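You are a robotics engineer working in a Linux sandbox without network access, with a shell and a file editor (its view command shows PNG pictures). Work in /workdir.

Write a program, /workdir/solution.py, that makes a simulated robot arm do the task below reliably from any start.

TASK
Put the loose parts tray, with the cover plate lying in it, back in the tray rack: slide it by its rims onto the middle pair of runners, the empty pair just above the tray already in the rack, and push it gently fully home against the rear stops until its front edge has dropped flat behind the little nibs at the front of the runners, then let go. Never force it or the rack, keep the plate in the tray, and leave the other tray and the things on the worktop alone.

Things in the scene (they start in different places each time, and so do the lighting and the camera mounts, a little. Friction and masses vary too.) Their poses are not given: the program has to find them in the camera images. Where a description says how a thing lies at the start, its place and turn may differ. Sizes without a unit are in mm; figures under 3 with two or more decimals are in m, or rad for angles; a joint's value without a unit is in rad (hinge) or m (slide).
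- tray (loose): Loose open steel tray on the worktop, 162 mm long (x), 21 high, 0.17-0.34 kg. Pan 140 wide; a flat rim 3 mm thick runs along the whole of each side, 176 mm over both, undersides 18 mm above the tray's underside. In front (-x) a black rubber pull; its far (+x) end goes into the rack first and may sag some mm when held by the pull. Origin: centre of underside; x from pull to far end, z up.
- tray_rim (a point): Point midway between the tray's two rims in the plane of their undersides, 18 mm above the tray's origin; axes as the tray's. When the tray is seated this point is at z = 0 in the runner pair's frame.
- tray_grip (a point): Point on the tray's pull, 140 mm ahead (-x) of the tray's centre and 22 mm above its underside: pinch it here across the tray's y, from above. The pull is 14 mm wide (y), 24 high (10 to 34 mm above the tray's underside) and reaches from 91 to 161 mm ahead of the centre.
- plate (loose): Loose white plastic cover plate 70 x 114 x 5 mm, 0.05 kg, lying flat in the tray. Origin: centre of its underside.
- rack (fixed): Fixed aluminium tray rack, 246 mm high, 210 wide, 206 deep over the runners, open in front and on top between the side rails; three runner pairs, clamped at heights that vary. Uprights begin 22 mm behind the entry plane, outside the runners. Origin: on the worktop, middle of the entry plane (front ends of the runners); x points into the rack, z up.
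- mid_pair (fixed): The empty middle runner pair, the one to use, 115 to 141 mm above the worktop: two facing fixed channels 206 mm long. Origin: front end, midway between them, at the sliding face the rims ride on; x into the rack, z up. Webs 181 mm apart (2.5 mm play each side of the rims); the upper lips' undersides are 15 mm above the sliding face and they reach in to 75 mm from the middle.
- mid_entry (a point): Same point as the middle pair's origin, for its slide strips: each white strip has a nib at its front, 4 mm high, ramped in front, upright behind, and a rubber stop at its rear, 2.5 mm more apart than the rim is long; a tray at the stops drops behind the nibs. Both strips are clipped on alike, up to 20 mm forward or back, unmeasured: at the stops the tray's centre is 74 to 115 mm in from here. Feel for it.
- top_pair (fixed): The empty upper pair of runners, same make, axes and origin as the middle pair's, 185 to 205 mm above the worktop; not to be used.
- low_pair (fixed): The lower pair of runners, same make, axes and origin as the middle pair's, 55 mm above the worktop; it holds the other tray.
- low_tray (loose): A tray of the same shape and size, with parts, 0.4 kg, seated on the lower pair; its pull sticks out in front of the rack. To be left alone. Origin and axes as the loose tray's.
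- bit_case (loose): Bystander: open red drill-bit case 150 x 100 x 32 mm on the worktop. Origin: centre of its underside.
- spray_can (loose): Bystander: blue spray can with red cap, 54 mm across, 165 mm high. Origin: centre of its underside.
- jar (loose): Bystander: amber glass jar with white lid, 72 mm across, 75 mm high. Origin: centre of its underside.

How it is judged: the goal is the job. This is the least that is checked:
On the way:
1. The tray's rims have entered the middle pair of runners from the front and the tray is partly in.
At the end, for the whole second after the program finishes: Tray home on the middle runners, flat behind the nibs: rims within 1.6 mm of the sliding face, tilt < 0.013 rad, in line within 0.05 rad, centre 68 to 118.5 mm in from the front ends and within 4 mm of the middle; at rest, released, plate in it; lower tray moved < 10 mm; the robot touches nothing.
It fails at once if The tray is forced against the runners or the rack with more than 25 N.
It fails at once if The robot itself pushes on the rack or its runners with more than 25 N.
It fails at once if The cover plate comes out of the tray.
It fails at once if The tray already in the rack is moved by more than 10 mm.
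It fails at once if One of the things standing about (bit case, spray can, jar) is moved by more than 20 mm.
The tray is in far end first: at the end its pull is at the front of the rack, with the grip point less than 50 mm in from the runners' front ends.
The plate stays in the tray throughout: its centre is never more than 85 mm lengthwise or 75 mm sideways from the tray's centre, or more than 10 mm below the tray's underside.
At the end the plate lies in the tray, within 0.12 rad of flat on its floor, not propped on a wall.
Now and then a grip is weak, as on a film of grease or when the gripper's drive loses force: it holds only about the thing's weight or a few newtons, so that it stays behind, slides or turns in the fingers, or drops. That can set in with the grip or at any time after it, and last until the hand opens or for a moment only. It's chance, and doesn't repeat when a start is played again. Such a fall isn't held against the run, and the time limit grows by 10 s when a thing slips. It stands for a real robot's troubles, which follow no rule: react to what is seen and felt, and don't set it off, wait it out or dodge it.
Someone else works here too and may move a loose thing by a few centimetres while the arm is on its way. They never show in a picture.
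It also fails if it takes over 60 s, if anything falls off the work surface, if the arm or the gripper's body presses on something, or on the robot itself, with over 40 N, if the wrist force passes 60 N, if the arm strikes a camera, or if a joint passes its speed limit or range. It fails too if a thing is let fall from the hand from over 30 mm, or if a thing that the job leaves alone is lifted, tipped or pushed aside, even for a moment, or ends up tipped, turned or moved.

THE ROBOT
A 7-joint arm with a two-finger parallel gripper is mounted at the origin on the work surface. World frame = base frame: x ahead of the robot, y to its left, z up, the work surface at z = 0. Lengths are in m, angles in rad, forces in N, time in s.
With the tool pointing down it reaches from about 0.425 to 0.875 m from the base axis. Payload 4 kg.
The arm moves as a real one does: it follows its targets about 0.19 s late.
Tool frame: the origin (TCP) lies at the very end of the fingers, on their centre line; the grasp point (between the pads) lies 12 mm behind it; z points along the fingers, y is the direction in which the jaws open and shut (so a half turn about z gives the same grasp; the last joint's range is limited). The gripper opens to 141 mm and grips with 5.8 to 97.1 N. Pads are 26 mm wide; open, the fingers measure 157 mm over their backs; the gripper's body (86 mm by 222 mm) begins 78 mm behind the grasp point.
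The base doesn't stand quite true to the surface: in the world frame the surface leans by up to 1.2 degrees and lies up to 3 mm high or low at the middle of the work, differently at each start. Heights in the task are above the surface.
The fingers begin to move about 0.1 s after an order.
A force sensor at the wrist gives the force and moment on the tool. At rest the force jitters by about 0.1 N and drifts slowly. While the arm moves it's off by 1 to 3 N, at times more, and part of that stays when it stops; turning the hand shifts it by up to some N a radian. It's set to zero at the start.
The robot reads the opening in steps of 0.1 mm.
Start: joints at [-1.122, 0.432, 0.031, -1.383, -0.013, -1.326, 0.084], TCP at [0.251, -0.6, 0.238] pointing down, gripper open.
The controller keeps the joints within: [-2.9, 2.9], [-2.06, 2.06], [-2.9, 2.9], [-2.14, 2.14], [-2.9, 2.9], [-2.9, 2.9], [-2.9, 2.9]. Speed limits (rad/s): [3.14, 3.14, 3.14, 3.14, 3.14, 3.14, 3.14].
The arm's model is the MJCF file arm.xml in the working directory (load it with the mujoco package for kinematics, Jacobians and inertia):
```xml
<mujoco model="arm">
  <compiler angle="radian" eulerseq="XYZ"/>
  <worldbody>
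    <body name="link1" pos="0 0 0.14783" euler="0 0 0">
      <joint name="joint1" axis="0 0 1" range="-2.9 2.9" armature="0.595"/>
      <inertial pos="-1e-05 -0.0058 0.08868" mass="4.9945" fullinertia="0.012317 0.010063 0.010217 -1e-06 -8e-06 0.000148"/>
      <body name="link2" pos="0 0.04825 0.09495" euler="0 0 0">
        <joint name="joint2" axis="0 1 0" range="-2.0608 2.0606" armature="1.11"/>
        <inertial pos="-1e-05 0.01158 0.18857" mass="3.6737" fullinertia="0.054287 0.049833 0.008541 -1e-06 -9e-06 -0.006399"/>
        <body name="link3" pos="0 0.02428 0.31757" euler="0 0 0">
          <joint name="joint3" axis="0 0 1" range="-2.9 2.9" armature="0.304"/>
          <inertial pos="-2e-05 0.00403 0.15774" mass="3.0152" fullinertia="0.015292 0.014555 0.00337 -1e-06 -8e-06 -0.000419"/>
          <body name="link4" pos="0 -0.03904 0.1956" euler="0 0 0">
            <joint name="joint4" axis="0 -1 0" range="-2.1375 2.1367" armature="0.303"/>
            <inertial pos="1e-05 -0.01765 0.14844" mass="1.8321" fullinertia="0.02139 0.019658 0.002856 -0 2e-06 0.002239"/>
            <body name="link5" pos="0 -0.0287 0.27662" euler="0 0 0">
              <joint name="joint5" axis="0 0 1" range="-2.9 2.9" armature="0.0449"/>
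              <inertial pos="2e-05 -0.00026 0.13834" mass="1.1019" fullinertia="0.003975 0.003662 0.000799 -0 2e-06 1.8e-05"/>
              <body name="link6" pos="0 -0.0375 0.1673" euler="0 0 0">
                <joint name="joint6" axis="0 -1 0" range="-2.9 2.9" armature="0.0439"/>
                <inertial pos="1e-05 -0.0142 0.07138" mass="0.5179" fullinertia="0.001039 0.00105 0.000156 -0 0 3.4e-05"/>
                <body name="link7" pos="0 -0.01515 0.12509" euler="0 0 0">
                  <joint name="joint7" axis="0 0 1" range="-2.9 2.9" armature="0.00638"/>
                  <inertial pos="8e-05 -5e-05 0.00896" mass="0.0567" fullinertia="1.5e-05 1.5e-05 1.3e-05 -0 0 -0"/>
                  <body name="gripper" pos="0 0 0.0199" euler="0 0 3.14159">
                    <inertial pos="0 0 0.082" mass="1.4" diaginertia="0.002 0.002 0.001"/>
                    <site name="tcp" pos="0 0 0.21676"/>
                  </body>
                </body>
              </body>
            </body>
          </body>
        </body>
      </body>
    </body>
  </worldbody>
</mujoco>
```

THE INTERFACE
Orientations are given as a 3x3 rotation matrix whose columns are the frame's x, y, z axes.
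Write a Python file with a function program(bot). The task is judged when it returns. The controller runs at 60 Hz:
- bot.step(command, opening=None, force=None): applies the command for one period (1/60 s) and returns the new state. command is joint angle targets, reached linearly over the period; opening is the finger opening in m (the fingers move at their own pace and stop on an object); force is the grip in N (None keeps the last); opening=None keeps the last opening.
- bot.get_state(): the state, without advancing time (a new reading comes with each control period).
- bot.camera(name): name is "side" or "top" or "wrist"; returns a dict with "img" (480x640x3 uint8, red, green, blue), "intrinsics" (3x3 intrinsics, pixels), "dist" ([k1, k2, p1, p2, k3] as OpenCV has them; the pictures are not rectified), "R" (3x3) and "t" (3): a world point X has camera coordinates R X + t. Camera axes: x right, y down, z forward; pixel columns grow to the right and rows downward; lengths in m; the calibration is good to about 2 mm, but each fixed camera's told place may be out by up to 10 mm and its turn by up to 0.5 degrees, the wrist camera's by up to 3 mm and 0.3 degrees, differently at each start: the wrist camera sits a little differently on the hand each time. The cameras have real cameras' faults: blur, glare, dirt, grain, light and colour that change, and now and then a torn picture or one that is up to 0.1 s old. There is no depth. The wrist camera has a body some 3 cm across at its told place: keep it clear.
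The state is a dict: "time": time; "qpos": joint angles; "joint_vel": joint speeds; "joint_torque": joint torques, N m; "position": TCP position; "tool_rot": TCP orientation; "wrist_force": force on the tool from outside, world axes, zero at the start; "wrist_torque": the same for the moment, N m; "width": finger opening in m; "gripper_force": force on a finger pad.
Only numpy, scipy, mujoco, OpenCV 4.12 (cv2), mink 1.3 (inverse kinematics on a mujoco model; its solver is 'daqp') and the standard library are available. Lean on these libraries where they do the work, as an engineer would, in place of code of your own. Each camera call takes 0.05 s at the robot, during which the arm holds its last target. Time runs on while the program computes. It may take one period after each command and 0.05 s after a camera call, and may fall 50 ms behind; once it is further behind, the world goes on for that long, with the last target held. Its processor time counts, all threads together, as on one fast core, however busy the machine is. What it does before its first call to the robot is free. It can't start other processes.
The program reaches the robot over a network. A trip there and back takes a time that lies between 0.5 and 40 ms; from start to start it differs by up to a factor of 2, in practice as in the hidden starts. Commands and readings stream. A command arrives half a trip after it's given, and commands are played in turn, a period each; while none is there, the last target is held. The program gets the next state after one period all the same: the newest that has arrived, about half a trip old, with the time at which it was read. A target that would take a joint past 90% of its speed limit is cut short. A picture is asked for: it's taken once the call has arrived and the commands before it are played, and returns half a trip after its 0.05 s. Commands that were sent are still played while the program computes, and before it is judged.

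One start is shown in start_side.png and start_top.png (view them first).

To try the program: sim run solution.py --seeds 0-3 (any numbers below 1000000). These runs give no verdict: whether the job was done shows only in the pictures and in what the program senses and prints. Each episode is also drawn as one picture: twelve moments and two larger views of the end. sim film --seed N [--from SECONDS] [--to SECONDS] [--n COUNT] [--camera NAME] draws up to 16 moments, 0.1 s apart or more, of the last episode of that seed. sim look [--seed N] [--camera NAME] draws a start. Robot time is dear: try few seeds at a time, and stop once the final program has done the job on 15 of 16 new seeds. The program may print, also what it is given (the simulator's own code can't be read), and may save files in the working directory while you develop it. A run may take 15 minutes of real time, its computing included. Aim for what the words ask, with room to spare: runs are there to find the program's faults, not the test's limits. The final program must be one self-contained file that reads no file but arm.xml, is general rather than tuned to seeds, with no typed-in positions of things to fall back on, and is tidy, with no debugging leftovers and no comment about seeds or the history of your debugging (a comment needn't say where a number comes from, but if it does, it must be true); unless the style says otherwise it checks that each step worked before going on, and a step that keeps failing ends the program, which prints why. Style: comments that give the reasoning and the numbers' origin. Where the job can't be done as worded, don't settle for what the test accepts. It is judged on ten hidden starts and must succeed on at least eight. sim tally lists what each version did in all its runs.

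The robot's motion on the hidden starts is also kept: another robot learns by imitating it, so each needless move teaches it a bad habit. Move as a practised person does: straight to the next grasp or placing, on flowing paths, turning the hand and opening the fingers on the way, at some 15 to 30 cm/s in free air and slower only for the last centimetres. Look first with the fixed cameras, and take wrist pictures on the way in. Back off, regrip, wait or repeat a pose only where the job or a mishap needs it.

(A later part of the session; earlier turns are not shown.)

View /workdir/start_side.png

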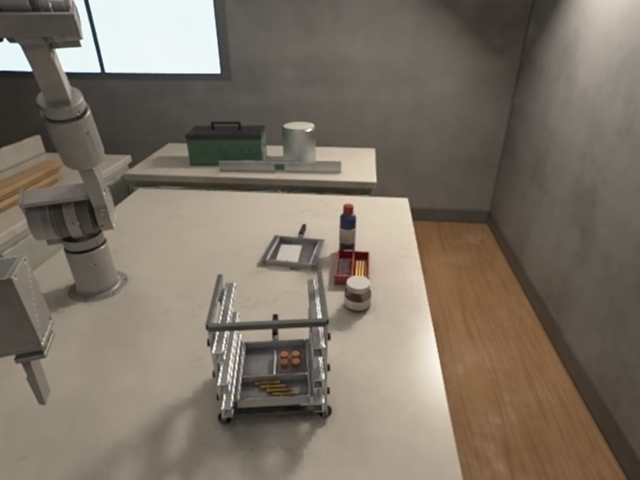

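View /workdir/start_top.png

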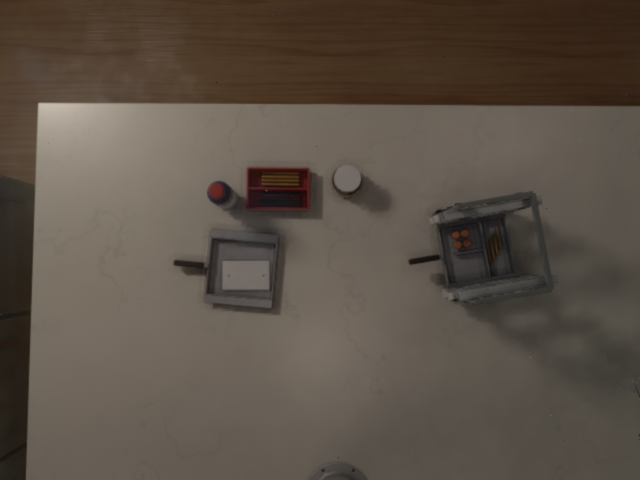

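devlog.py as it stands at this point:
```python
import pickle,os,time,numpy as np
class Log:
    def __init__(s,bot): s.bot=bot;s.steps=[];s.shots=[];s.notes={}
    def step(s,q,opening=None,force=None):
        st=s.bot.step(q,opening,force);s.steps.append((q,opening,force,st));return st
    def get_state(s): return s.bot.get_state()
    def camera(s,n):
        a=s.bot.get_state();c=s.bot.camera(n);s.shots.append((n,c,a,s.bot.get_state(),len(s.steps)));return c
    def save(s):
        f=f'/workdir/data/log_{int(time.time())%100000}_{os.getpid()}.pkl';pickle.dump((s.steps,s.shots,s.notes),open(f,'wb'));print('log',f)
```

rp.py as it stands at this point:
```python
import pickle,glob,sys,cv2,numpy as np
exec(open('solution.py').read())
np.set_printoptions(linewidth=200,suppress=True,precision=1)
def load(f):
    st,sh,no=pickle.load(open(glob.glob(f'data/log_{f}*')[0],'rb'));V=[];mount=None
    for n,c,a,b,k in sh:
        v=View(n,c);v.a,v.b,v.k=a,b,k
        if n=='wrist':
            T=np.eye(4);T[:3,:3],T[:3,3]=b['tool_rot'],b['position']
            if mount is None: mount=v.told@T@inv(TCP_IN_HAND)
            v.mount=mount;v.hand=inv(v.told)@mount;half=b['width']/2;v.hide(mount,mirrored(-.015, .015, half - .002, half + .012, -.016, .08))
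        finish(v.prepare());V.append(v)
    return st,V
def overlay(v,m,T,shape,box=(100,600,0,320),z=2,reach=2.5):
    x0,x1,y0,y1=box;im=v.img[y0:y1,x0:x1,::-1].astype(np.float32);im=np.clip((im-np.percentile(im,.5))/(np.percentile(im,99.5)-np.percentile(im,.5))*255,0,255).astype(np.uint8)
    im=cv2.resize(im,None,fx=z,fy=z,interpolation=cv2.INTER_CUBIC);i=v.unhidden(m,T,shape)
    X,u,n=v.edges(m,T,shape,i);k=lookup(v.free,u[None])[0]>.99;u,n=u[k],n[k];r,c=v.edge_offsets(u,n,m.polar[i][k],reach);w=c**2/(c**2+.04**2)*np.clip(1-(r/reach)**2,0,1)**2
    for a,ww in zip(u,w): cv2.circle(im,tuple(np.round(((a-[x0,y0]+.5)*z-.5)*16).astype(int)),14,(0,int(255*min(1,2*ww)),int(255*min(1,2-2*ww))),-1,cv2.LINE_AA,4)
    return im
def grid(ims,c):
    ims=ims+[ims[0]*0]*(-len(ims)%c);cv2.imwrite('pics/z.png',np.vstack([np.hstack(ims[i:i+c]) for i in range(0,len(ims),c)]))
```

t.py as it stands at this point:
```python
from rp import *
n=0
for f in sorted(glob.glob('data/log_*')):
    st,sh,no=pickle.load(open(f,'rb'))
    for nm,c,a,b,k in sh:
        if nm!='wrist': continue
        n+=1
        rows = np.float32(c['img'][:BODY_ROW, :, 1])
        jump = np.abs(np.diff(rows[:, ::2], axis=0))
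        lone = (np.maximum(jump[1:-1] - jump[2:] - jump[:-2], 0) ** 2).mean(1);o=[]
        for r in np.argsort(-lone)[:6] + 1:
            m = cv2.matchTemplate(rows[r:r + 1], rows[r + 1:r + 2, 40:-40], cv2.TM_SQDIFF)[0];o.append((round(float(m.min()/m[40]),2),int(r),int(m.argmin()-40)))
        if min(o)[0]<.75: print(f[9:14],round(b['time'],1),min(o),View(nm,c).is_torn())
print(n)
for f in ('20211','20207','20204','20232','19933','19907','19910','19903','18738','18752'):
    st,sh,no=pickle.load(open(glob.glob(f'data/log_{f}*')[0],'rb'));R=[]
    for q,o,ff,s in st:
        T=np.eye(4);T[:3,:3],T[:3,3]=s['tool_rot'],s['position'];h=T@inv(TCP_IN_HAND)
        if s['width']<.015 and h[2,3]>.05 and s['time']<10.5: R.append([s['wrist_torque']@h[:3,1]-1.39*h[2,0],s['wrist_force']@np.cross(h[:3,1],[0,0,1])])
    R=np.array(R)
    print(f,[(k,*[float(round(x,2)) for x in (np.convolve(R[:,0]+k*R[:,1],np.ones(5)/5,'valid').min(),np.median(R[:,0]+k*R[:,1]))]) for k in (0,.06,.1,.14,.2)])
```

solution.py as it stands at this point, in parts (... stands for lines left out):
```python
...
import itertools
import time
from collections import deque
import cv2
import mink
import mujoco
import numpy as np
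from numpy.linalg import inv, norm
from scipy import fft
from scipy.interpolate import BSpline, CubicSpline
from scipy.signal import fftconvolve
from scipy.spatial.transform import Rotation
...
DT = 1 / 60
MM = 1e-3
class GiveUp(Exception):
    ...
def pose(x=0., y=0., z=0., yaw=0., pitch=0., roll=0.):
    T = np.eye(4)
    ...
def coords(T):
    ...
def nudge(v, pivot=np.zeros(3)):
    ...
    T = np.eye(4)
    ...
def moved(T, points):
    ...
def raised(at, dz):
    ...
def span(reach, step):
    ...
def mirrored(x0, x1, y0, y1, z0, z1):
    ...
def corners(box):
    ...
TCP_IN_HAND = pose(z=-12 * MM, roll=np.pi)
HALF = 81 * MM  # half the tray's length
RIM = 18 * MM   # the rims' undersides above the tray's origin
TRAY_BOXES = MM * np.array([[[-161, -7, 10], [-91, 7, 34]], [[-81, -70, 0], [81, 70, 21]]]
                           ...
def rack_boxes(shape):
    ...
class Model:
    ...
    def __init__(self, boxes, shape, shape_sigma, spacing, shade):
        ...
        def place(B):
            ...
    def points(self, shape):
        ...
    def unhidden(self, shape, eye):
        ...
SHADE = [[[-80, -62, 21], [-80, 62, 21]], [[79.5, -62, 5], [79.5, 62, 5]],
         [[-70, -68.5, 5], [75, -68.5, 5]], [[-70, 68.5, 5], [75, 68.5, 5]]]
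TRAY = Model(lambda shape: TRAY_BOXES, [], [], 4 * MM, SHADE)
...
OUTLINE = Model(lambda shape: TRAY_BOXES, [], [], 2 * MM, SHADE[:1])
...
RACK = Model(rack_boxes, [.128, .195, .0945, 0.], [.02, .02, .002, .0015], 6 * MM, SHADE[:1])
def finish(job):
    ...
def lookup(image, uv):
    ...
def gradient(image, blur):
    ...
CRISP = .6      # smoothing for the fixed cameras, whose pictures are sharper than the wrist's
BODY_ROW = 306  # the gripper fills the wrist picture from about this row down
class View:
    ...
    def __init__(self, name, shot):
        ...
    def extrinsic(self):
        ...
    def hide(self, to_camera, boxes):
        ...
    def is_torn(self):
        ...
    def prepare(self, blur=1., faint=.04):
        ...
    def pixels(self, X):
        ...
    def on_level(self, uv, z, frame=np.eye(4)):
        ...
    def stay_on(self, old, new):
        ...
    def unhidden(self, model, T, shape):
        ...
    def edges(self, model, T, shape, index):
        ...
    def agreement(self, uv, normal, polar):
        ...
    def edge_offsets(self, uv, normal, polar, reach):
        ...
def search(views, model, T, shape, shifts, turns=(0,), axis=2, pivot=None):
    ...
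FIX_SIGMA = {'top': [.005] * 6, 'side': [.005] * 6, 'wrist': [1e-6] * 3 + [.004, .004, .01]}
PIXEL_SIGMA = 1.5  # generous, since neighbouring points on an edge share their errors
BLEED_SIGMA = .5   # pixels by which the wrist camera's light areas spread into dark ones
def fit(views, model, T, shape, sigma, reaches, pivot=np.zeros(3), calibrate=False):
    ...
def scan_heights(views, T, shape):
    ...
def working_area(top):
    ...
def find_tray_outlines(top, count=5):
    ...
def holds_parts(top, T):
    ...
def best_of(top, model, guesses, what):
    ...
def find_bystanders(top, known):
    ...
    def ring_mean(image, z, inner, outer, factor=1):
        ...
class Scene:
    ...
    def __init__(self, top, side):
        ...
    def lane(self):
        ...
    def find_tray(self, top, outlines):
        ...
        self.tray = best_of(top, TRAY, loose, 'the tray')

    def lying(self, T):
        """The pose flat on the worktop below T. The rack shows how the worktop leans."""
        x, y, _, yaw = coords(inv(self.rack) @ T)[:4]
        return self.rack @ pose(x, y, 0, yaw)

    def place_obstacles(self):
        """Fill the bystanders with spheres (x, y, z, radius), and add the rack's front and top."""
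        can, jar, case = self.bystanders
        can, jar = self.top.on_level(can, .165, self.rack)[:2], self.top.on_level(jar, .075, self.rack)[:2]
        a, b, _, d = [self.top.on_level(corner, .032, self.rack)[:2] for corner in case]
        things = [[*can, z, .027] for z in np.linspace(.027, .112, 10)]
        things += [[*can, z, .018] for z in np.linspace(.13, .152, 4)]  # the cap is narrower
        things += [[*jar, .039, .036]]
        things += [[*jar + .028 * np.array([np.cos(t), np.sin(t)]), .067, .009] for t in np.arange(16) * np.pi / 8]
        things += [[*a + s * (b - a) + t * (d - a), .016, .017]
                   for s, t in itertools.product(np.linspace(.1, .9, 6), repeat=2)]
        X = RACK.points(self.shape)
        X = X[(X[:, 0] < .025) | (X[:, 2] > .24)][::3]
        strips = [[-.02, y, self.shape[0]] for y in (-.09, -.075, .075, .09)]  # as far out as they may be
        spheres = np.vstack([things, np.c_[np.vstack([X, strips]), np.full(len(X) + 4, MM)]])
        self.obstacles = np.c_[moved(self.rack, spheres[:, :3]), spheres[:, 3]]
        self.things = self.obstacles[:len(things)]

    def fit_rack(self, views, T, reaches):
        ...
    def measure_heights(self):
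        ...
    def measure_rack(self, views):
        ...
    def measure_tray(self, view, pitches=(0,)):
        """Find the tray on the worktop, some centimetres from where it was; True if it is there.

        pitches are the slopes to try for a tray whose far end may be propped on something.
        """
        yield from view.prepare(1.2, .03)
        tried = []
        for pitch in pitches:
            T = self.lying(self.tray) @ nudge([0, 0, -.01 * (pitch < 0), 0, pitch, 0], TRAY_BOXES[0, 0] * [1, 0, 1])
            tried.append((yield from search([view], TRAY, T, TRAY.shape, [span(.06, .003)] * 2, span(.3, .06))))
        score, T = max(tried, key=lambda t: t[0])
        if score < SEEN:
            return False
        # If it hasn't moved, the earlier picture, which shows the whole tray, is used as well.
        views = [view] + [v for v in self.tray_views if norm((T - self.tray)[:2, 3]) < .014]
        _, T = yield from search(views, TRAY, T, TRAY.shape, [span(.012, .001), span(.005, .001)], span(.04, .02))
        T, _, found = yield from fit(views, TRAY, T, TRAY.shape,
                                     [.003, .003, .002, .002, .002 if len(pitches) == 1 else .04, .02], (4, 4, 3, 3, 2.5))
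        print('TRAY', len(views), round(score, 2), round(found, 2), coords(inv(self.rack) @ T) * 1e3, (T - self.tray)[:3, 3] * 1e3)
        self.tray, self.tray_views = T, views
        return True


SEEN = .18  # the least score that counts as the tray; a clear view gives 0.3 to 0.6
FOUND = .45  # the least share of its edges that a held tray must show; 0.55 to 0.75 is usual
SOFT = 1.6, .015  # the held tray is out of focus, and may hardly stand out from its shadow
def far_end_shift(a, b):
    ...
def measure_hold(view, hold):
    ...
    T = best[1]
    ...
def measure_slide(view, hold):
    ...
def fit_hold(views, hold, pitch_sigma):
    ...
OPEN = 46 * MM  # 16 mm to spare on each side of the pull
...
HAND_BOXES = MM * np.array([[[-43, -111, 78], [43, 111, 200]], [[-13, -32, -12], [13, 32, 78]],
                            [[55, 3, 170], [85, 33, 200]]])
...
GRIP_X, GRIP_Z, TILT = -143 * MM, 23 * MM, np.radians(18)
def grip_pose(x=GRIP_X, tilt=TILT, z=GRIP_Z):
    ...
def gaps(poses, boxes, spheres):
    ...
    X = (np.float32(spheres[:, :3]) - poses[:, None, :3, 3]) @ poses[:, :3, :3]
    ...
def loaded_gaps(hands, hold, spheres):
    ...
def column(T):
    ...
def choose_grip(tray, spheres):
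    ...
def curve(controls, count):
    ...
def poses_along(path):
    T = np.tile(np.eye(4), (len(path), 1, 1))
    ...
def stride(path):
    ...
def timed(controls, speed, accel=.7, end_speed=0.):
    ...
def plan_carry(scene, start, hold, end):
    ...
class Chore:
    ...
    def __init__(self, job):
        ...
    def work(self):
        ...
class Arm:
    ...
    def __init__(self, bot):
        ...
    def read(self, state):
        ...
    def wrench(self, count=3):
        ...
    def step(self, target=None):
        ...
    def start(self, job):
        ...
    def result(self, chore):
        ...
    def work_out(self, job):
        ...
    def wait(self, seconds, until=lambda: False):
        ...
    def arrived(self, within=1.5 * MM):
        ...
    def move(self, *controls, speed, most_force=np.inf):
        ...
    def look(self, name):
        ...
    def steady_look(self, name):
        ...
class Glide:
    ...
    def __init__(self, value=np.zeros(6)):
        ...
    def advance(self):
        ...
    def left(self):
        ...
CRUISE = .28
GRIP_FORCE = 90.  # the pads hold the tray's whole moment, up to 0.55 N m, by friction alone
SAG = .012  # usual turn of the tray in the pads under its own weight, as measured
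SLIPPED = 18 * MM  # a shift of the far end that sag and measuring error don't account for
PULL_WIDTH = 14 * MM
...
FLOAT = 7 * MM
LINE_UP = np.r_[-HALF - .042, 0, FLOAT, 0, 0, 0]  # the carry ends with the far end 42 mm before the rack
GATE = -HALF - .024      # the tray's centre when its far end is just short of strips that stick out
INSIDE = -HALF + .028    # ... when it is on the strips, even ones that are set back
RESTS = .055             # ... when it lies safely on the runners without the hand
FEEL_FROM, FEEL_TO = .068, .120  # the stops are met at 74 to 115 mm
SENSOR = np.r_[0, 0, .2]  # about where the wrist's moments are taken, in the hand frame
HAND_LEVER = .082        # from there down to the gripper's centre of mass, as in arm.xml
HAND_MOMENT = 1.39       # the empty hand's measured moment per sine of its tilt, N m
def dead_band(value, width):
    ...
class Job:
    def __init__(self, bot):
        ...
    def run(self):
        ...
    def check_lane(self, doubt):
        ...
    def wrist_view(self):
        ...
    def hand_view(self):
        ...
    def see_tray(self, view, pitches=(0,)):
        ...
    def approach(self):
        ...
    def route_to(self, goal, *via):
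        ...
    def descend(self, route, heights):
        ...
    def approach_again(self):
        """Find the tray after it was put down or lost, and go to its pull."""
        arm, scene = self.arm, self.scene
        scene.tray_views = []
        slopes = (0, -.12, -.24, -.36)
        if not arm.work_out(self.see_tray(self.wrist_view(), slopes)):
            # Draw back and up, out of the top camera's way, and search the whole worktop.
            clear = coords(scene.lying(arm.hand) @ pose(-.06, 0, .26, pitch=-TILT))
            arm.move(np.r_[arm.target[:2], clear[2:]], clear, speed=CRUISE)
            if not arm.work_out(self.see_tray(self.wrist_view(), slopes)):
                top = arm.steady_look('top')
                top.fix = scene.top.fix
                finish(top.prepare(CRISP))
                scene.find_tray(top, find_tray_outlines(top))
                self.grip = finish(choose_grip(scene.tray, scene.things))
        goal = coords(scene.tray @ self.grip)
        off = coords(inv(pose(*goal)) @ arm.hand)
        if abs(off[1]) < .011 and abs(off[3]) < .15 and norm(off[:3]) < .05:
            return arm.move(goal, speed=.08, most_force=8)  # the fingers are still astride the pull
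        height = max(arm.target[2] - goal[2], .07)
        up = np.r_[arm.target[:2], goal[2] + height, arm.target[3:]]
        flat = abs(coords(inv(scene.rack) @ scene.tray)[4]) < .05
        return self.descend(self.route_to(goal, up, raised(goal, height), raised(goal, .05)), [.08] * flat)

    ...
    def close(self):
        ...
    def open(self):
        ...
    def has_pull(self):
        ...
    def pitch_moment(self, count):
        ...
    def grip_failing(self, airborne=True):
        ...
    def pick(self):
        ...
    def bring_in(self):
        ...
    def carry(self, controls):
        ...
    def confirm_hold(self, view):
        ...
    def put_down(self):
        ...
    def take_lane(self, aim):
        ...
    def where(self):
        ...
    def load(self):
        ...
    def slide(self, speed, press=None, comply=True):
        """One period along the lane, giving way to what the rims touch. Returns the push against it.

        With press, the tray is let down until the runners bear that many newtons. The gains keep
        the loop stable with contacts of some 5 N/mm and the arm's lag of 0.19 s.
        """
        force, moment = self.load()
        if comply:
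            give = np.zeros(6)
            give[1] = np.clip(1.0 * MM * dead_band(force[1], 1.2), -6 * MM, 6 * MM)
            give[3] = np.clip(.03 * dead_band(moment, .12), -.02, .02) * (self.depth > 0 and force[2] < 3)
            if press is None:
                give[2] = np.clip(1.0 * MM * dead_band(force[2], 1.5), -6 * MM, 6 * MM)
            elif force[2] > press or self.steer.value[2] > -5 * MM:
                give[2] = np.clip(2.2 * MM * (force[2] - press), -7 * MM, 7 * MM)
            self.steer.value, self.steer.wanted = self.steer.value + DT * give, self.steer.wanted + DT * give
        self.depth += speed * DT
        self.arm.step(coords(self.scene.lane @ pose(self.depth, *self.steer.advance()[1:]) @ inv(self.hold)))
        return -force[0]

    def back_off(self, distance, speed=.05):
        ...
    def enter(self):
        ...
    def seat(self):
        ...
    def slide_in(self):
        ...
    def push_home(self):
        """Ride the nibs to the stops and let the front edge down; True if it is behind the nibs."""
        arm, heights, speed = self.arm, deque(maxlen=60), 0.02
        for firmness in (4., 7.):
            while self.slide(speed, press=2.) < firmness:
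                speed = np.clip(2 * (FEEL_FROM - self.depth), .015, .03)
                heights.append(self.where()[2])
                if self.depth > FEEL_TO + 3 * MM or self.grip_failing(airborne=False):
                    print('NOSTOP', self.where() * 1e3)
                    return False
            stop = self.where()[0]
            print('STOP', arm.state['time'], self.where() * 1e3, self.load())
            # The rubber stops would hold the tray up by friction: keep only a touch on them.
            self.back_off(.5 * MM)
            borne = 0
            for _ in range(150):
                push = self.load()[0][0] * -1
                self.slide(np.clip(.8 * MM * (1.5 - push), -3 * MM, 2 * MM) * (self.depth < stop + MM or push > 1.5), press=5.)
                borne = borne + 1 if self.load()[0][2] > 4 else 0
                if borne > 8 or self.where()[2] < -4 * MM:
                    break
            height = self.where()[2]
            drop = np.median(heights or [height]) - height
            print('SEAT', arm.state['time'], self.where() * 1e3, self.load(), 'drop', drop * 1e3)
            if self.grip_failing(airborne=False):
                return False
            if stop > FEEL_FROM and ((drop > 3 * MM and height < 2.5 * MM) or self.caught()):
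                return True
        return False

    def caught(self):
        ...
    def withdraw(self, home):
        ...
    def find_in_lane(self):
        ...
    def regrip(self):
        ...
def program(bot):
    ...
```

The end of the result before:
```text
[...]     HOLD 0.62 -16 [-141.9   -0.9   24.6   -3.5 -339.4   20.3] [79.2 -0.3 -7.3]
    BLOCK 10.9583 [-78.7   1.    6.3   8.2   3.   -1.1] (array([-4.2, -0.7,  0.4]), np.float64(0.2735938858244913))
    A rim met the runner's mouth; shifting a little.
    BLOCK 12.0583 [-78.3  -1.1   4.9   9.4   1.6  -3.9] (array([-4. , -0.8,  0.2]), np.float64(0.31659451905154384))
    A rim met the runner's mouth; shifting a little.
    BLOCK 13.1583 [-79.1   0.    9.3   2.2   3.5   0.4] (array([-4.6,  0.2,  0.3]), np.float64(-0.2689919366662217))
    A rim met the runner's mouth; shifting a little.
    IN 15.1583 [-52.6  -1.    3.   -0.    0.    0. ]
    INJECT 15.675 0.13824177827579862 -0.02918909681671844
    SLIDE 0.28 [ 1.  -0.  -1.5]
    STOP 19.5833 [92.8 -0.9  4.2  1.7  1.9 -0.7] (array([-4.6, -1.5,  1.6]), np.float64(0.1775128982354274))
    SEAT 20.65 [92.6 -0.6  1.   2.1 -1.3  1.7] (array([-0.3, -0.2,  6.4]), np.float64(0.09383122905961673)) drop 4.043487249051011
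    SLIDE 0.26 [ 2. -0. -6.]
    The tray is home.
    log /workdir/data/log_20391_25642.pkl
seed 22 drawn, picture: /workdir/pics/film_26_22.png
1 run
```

```bash
cd /workdir && cat > e6.py <<'EOF'
exec(open('ed.py').read())
rep('''        score, T = max(tried, key=lambda t: t[0])
        if score < SEEN:
            return False
''','''        score, T = max(tried, key=lambda t: t[0])
        if score < SEEN:
            return False
        pitch_sigma = .04 if self.is_propped(T) else .002
''')
rep("[.003, .003, .002, .002, .002 if len(pitches) == 1 else .04, .02]","[.003, .003, .002, .002, pitch_sigma, .02]")
rep("    def place_obstacles(self):",'''    def is_propped(self, T):
        return coords(inv(self.rack) @ T)[4] < -.06

    def place_obstacles(self):''')
rep('''        flat = abs(coords(inv(scene.rack) @ scene.tray)[4]) < .05
        return self.descend(self.route_to(goal, up, raised(goal, height), raised(goal, .05)), [.08] * flat)''','''        route = self.route_to(goal, up, raised(goal, height), raised(goal, .05))
        return self.descend(route, [] if scene.is_propped(scene.tray) else [.08])''')
rep("self.steer.value[2] > -5 * MM","self.steer.value[2] > -9 * MM")
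rep("if borne > 8 or self.where()[2] < -4 * MM:","if borne > 8 or self.where()[2] < -8 * MM:")
save()
EOF
python e6.py
cat > probetail.py <<'EOF'

import sys; sys.path.insert(0,'/workdir')
from devlog import Log
np.set_printoptions(linewidth=200,suppress=True,precision=1)
_program=program
N={}
_pick=Job.pick
def _p(s):
    r=_pick(s);N.update(nominal=s.hold.copy(),tray=s.scene.tray,rack=s.scene.rack,lane=s.scene.lane,fix=s.scene.wrist_fix,hand=s.arm.hand,grip=s.grip,shape=s.scene.shape);return r
Job.pick=_p
_seat=Job.seat
def _s(s):
    N['hold']=s.hold.copy();rec=[]
    for _ in range(25): s.slide(.01,comply=False)
    for _ in range(15): s.slide(0,comply=False)
    z0=s.steer.wanted[2];m0=s.pitch_moment(10);w0=s.arm.wrench(10)
    for sg in (1,-1):
        while sg*(m0-s.pitch_moment(4))>-.3 and abs(s.steer.wanted[2]-z0)<.014:
            s.steer.wanted[2]+=sg*.005*DT;s.slide(0,comply=False);w=s.arm.wrench(1)-w0
            rec.append([sg,s.where()[2],s.pitch_moment(1)-m0,w[2],(w[3:]+np.cross([0,0,.2],w[:3]))@s.scene.lane[:3,0]])
        s.steer.wanted[2]=z0
        for _ in range(40): s.slide(0,comply=False)
    N['rec']=np.array(rec);_seat(s)
Job.seat=_s
def program(bot):
    b=Log(bot);b.notes=N
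    try: _program(b)
    finally: b.save()
EOF
cat solution.py probetail.py > dev.py; sim run dev.py --seeds 22,15,1,16,23,19,11,21 > probe.out 2>&1; grep -v '  try' probe.out
```

```text
seed 22: ran (26.92 s, 0.1 s of it while the program computed)
  peaks (forces smoothed over 0.04 s; joint_speed as a share of its limit): {'wrist_N': 7.91, 'joint_speed': 0.28}
  printed:
    LANE 26.680505603551865
    RACK 0.56 4 [  639.5   -44.2   111.9 -1474.     -3.3    -5.2] [130.5 188.8  96.   -0. ] [  7.1   3.7 -11.7]
    TRAY 1 0.51 0.55 [-273.   -18.2    1.5 -185.7   -0.7   -0.8] [ 0.5 -2.8  1.5]
    TRAY 2 0.45 0.47 [-273.2  -18.5    1.6 -184.9   -1.2   -1.9] [-0.4  0.1  0.1]
    LANE 31.81009250879288
    HOLD 0.63 19 [-142.2   -0.9   23.8    1.2 -349.9   12.2] [79.3 -0.6 -8.8]
    HOLD 0.64 -10 [-142.    -1.    24.6   -3.3 -342.    20.5] [79.3 -0.3 -7.8]
    BLOCK 10.8 [-78.7   1.    6.4   8.2   2.8  -1.2] (array([-4.3, -0.9,  0.5]), np.float64(0.3122045614363164))
    A rim met the runner's mouth; shifting a little.
    BLOCK 11.9 [-78.4  -1.1   5.    9.3   1.8  -3.7] (array([-4.4, -1.2,  0.3]), np.float64(0.3907202972443262))
    A rim met the runner's mouth; shifting a little.
    BLOCK 13.0 [-79.1   0.1   9.    2.4   3.3  -0.3] (array([-4.7,  0.1,  0.5]), np.float64(-0.2591649219664202))
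    A rim met the runner's mouth; shifting a little.
    IN 15.0 [-52.7  -1.    3.   -0.    0.    0. ]
    SLIDE 0.3 [ 1.   0.  -1.5]
    STOP 23.3083 [93.  -1.   3.8  0.1  1.9  0.3] (array([-4.6, -2.1,  0.4]), np.float64(0.3116889289335446))
    SEAT 24.275 [92.9 -0.7  1.   3.4 -2.6  1.3] (array([-1.5,  0.3,  7.6]), np.float64(-0.12089083370140395)) drop 4.358716706918205
    SLIDE 0.27 [ 2. -0. -6.]
    The tray is home.
    log /workdir/data/log_20530_31945.pkl
seed 15: ran (24.98 s, 0.1 s of it while the program computed)
  peaks (forces smoothed over 0.04 s; joint_speed as a share of its limit): {'wrist_N': 7.29, 'joint_speed': 0.33}
  printed:
    LANE 17.202961027622223
    RACK 0.52 4 [  646.    -81.4   119.8 -1777.3    19.1    -0.7] [138.4 184.5  95.3  -0.3] [-1.1 -1.9 -8.3]
    TRAY 1 0.48 0.42 [-165.8 -200.8   -4.4  447.5    0.4   -0.2] [ 3.8 -1.7 -4.4]
    TRAY 2 0.3 0.38 [-165.  -200.3   -3.8  449.     0.7    0.5] [ 0.4 -0.8  0.6]
    LANE 19.802431732416153
    HOLD 0.53 48 [-142.9   -2.3   20.1    4.9 -353.     3.9] [79.9  0.8 -5.7]
    HOLD 0.61 -48 [-141.8   -2.7   22.9   13.3 -316.3    7.7] [79.8 -0.9 -0.3]
    BLOCK 11.4917 [-78.9   0.1   6.4   3.4   3.4  -0.1] (array([-4.2, -0.5,  0.2]), np.float64(0.17410222282551832))
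    A rim met the runner's mouth; shifting a little.
    IN 13.4917 [-52.8  -2.8   6.6  -0.    1.   -0.8]
    SLIDE 0.34 [ 1.  -0.  -1.5]
    STOP 21.4833 [91.3 -2.2 -2.6 -2.7  2.8  1.7] (array([-4.7,  1.8,  1.7]), np.float64(-0.3270156583623988))
    SEAT 22.3833 [91.3 -2.5 -5.4 -3.7 -2.8 -1.1] (array([-1.3,  0. ,  8.1]), np.float64(-0.03009304237486694)) drop 4.472232428613884
    SLIDE 0.27 [ 1.  0. -9.]
    The tray is home.
    log /workdir/data/log_20519_31944.pkl
seed 1: ran (24.57 s, 0.1 s of it while the program computed)
  peaks (forces smoothed over 0.04 s; joint_speed as a share of its limit): {'wrist_N': 7.12, 'joint_speed': 0.32}
  printed:
    LANE 66.1618966460228
    RACK 0.52 4 [  570.3  -169.6   120.9 -1547.6     2.5   -17.4] [135.5 201.6  93.7  -0.2] [ -0.3  -1.5 -14.2]
    TRAY 1 0.47 0.45 [-314.  -141.7   -3.3  230.1    0.    -0.7] [-0.9  2.8 -3.3]
    TRAY 2 0.4 0.37 [-311.8 -141.3   -0.1  227.7   -0.7   -0.1] [ 0.5 -2.2  3.2]
    LANE 74.39902758598328
    HOLD 0.52 15 [-140.5   -2.5   25.6   16.6 -317.5   -0.6] [78.4 -1.1 -3.3]
    IN 11.9667 [-52.8  -0.    7.   -0.    0.   -0. ]
    SLIDE 0.3 [0. 0. 3.]
    STOP 21.15 [93.6  2.   3.8 -2.3  2.1  6.6] (array([-5.2,  0.5,  1.7]), np.float64(-0.31422636553602873))
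    SEAT 21.9667 [93.2  0.2 -1.  -0.7 -1.8 -0.3] (array([-2.2, -0.4,  6.7]), np.float64(0.009593729209811712)) drop 5.921193322366384
    SLIDE 0.26 [ 0. -0. -0.]
    The tray is home.
    log /workdir/data/log_20521_31946.pkl
seed 16: ran (24.74 s, 0.12 s of it while the program computed)
  peaks (forces smoothed over 0.04 s; joint_speed as a share of its limit): {'wrist_N': 6.53, 'joint_speed': 0.36}
  printed:
    LANE 192.72135531902313
    RACK 0.56 4 [  444.3   -10.5   109.  -1629.9    -5.9    -0.5] [120.1 203.7  94.3  -0. ] [  0.1   1.5 -11.6]
    TRAY 1 0.52 0.51 [-301.8  -53.3   -1.2  -45.    -1.2   -0.7] [-0.7 -4.5 -1.1]
    TRAY 2 0.44 0.48 [-303.2  -54.     1.5  -47.2   -0.8   -2. ] [-0.6  1.4  2.7]
    LANE 189.82267713546753
    HOLD 0.68 -14 [-141.2   -1.1   26.7   11.4 -314.4   -2.3] [79.2 -1.3 -3.7]
    HOLD 0.69 -6 [-141.1   -1.1   27.5   11.9 -309.8   -3.1] [79.2 -1.3 -3.5]
    IN 11.5667 [-52.6   0.    7.   -0.    0.    0. ]
    SLIDE 0.37 [ 2.  -0.  -1.5]
    STOP 21.2167 [100.9  -0.1   1.3  -0.7   2.5   1. ] (array([-5. , -1.3,  1.3]), np.float64(0.17185400744873663))
    SEAT 22.1 [100.8   0.2  -1.8  -0.2  -2.4   0.6] (array([-1.2, -1.2,  9.2]), np.float64(0.15537435458815188)) drop 4.310875645688863
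    SLIDE 0.33 [ 3.  0. -9.]
    The tray is home.
    log /workdir/data/log_20525_31947.pkl
seed 23: ran (24.71 s, 0.09 s of it while the program computed)
  peaks (forces smoothed over 0.04 s; joint_speed as a share of its limit): {'wrist_N': 6.92, 'joint_speed': 0.36}
  printed:
    LANE 126.65949273109436
    RACK 0.52 4 [  530.     10.3   114.4 -1742.9    -5.4     6.4] [126.2 191.   95.    0.8] [ 1.7 -2.  -4.5]
    TRAY 1 0.59 0.5 [-186.4 -134.4    1.  -253.2   -0.4   -1.1] [-1.4 -4.3  1. ]
    TRAY 2 0.52 0.44 [-187.1 -133.1    2.5 -243.1   -0.6   -1.6] [1.3 0.4 1.5]
    LANE 125.5675356388092
    HOLD 0.74 -30 [-142.3    0.5   30.3    4.1 -302.8    1.6] [80.6 -1.6 -4.8]
    HOLD 0.76 3 [-142.2    0.7   30.1    1.  -306.     2.9] [80.5 -1.2 -5.3]
    IN 11.5667 [-52.9   0.    7.   -0.    0.    0. ]
    SLIDE 0.38 [ 2.  0. -3.]
    STOP 21.175 [97.4 -0.3  0.   2.5  2.4  1.6] (array([-5.1, -1.5,  1.3]), np.float64(0.2021917282552544))
    SEAT 22.125 [97.2 -0.1 -3.6  1.1 -2.1 -0.9] (array([-2. , -1.2,  6.3]), np.float64(0.20560660045815304)) drop 4.777237766428333
    SLIDE 0.32 [ 3.  0. -6.]
    The tray is home.
    log /workdir/data/log_20593_2003.pkl
seed 19: ran (24.12 s, 0.16 s of it while the program computed)
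  peaks (forces smoothed over 0.04 s; joint_speed as a share of its limit): {'wrist_N': 8.32, 'joint_speed': 0.37}
  printed:
    LANE 203.52499520778656
    RACK 0.55 4 [  434.   -199.7   108.3 -1547.7     9.6    11.1] [129.  197.4  92.6   0.5] [ 2.9 -0.1 -9.4]
    TRAY 1 0.48 0.52 [-478.8   29.5    2.2 -362.4    0.4   -0.8] [0.8 1.1 2.3]
    TRAY 2 0.5 0.39 [-479.5   29.    -0.3 -370.8    0.    -0.9] [-0.5  0.7 -2.5]
    LANE 207.29387140274048
    HOLD 0.75 -13 [-140.8   -1.7   24.4   12.2 -318.     1.6] [78.7 -1.1 -2.2]
    HOLD 0.67 9 [-141.    -1.9   24.2   15.1 -320.4    1.4] [78.8 -1.6 -2.6]
    IN 12.5167 [-52.4   0.5   7.3   1.9  -0.1   0.9]
    SLIDE 0.32 [ 2.  0. -3.]
    STOP 20.4417 [77.1 -0.2  1.7 -3.   1.1 -0. ] (array([-5. , -1.3,  0.5]), np.float64(0.1432016100505676))
    SEAT 21.4917 [76.9  0.7 -2.9  2.  -1.5 -0.6] (array([-3.3,  0.8, 10.1]), np.float64(-0.2893789676700142)) drop 4.405542941368758
    SLIDE 0.27 [ 3.   0.  -7.5]
    The tray is home.
    log /workdir/data/log_20597_2061.pkl
seed 11: ran (24.67 s, 0.33 s of it while the program computed)
  peaks (forces smoothed over 0.04 s; joint_speed as a share of its limit): {'wrist_N': 7.89, 'joint_speed': 0.37}
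  printed:
    LANE 196.02492785453796
    RACK 0.54 4 [  427.4    -2.5   103.5 -1787.1    -3.4     6. ] [124.8 187.6  95.9  -0. ] [ 1.   0.7 -7.7]
    TRAY 1 0.51 0.45 [-184.8  105.2    1.5  292.2    1.3    0.4] [-1.9 -0.9  1.5]
    TRAY 2 0.48 0.5 [-184.3  106.5   -2.7  294.7    0.8    0.2] [ 1.2 -0.8 -4.2]
    LANE 193.07680761814117
    HOLD 0.74 -31 [-139.3    0.9   24.1    5.2 -301.9   -0.8] [77.6 -1.9  1.6]
    HOLD 0.78 0 [-139.4    0.9   24.     4.2 -302.3    0.2] [77.6 -1.9  1.6]
    IN 11.525 [-52.7   0.    7.   -0.    0.    0. ]
    SLIDE 0.35 [ 2. -0. -3.]
    STOP 21.2583 [101.3   0.2  -0.2   4.1   3.4   1.4] (array([-5.7, -0.2,  2.4]), np.float64(-0.3388607402217785))
    SEAT 22.0917 [101.2  -0.1  -3.   -0.9  -2.2  -0.7] (array([-1.2, -0.6,  5.2]), np.float64(0.1395385842212319)) drop 4.50039521622513
    SLIDE 0.3 [ 3.   0.  -7.5]
    The tray is home.
    log /workdir/data/log_20597_2275.pkl
seed 21: ran (30.23 s, 0.17 s of it while the program computed)
  peaks (forces smoothed over 0.04 s; joint_speed as a share of its limit): {'wrist_N': 8.17, 'joint_speed': 0.37}
  printed:
    LANE 93.45514661073685
    RACK 0.39 4 [  499.2   -89.6    90.5 -1748.6   -12.6   -13.5] [119.1 202.1  92.7   5.1] [ 1.3 -4.3 -3.1]
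    TRAY 1 0.37 0.36 [-214.9   -2.2    4.2  171.4   -0.1    0.3] [ 1.4 -5.8  4.3]
    TRAY 2 0.33 0.35 [-214.8   -3.2    7.5  162.1   -0.4   -0.6] [-0.9  0.2  3.3]
    LANE 92.67431086301804
    HOLD 0.77 -21 [-137.6    1.    15.4   -1.3 -309.4   11.9] [75.7 -1.7  8.7]
    HOLD 0.75 1 [-137.6    1.1   15.4   -2.3 -309.9   13.6] [75.6 -1.7  8.6]
    IN 11.4583 [-52.6   0.    7.   -0.    0.    0. ]
    SLIDE 0.35 [ 2.   0.  -4.5]
    NOSTOP [120.4  -0.   -9.   -0.   -0.   -0. ]
    Gripping the tray afresh in the rack.
    SLIDE 0.08 [ 1. -0. -9.]
    SLIDE 0.07 [ 0.  0. -9.]
    SLIDE 0.07 [ 1.  0. -9.]
    Giving up: can't grip the tray in the rack.
    log /workdir/data/log_20616_2664.pkl
seed 1 drawn, picture: /workdir/pics/film_34_1.png
seed 11 drawn, picture: /workdir/pics/film_34_11.png
seed 15 drawn, picture: /workdir/pics/film_34_15.png
seed 16 drawn, picture: /workdir/pics/film_34_16.png
seed 19 drawn, picture: /workdir/pics/film_34_19.png
seed 21 drawn, picture: /workdir/pics/film_34_21.png
seed 22 drawn, picture: /workdir/pics/film_34_22.png
seed 23 drawn, picture: /workdir/pics/film_34_23.png
8 run
```

View /workdir/pics/film_34_21.png

```bash
cd /workdir && cat > t.py <<'EOF'
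from rp import *
for sd,f in [(22,'20530'),(15,'20519'),(1,'20521'),(16,'20525'),(23,'20593'),(19,'20597_2061'),(11,'20597_2275'),(21,'20616')]:
    st,sh,N=pickle.load(open(glob.glob(f'data/log_{f}*')[0],'rb'));r=N['rec'];o=[]
    for sg in (1,-1):
        q=r[r[:,0]==sg];k=(sg*q[:,2]<-.08)&(np.arange(len(q))>len(q)-40)
        if k.sum()>3: p=np.polyfit(q[k,1]*1e3,q[k,2],1) ; o+= [round(-p[1]/p[0],1),round(p[0],2),round(q[k,4].mean()/q[k,3].mean()*1e3)]
        else: o+=['none',round(q[-1,1]*1e3,1),round(q[-1,2],2)]
    hr=coords(inv(N['rack'])@N['hand']);tr=coords(inv(N['rack'])@N['tray'])
    print(sd,[str(x) for x in o],'hold',coords(inv(N['hold']))*1e3,'nom',coords(inv(N['nominal']))*1e3,'hand over table',hr[[2,4,5]]*1e3)
st,V=load('20616');N=pickle.load(open(glob.glob(f'data/log_20616*')[0],'rb'))[2]
W=[v for v in V[7:] if v.name=='wrist']
for v in W:v.fix=N['fix']
grid([overlay(v,RACK,N['rack'],N['shape'],box=(120,570,0,320)) for v in W[:4]],2)
EOF
OPENBLAS_NUM_THREADS=1 python t.py
```

View /workdir/pics/z.png

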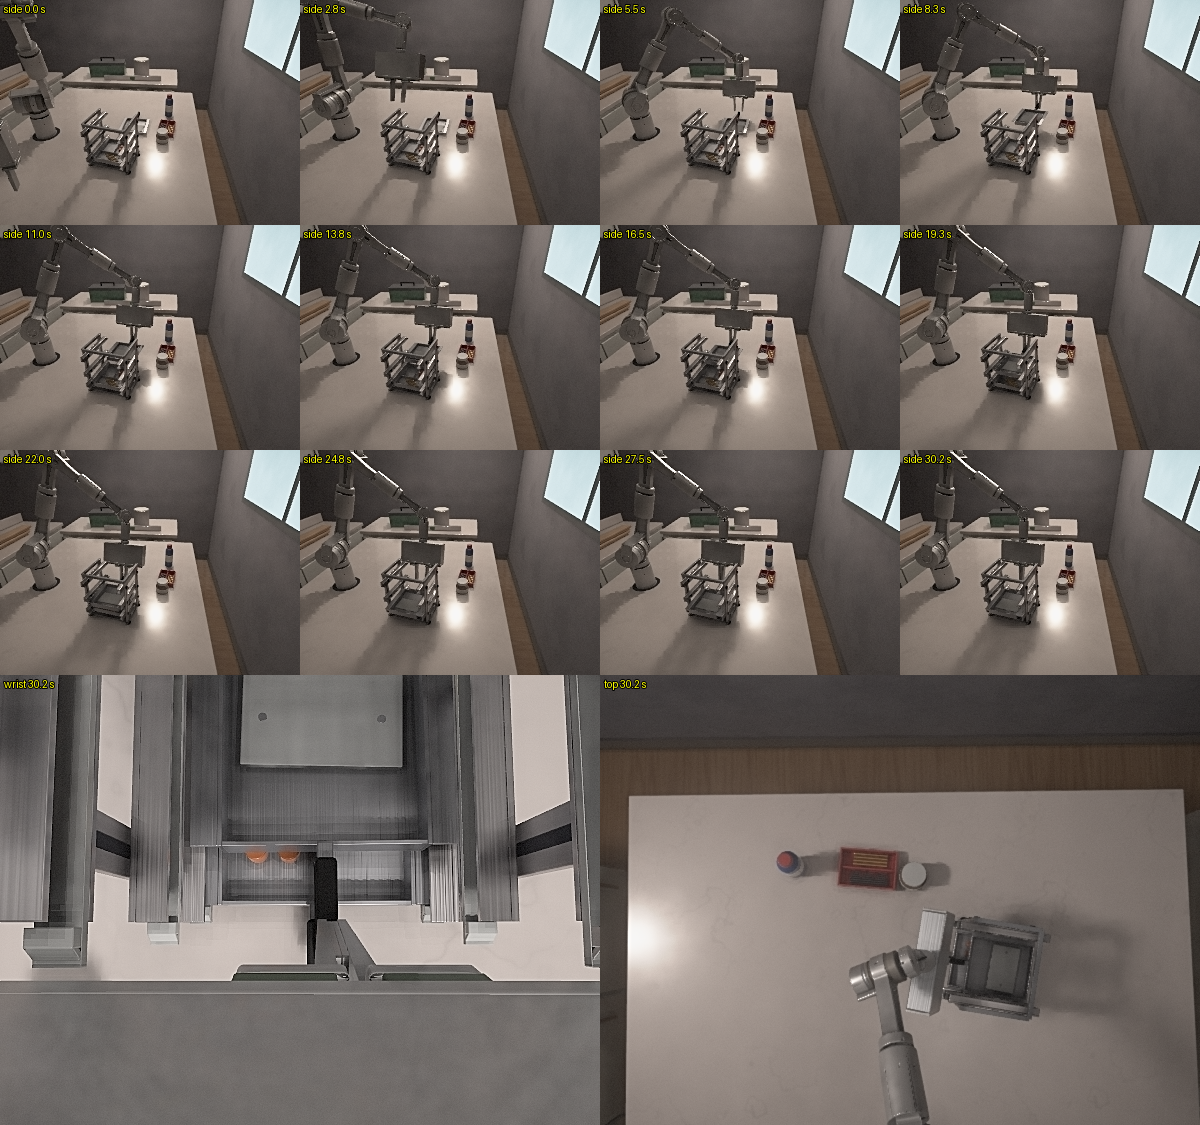

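```text
22 ['none', '5.3', '0.32', '3.8', '0.41', '216'] hold [-142.2   -1.    23.9   -4.  -349.2   23.6] nom [-141.4   -1.    23.    13.  -333.2   -5.2] hand over table [  24.5 -315.3   -3. ]
15 ['none', '8.0', '0.35', '6.7', '0.43', '133'] hold [-141.8   -2.7   22.9   13.3 -316.3    7.7] nom [-143.1    0.2   23.     8.1 -325.1    1.2] hand over table [  19.4 -313.4    1.1]
1 ['none', '11.8', '0.4', 'none', '2.3', '-0.37'] hold [-140.5   -2.5   25.6   16.6 -317.5   -0.6] nom [-142.8   -0.1   23.    14.3 -325.9    0. ] hand over table [  22.9 -315.1   -0.4]
16 ['none', '12.0', '0.37', 'none', '2.4', '-0.37'] hold [-141.1   -1.    27.    11.9 -312.1   -4.3] nom [-142.8   -0.6   23.    12.3 -326.3   -2.8] hand over table [  24.4 -315.1   -3.3]
23 ['none', '11.9', '0.35', 'none', '2.2', '-0.33'] hold [-142.2    0.6   30.4    2.7 -302.3    2. ] nom [-142.6    0.3   23.     4.2 -327.9    1.6] hand over table [  25.5 -314.6   -1.8]
19 ['none', '10.3', '0.36', 'none', '1.2', '-0.36'] hold [-140.8   -1.8   24.2   13.6 -318.1    0.5] nom [-142.3   -0.2   23.     9.6 -329.1   -0.9] hand over table [  22.8 -313.9   -0.9]
11 ['none', '12.0', '0.38', 'none', '2.8', '-0.37'] hold [-139.2    0.9   24.     4.7 -300.8   -0.7] nom [-142.7   -0.3   23.     8.1 -327.2   -1.6] hand over table [  20.6 -313.2   -0.7]
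21 ['none', '11.7', '0.37', 'none', '-5.2', '0.01'] hold [-137.6    1.    15.4   -2.2 -309.    14.6] nom [-142.7    0.8   22.9    2.2 -327.5    4.2] hand over table [  32.1 -316.4   -2.9]
```

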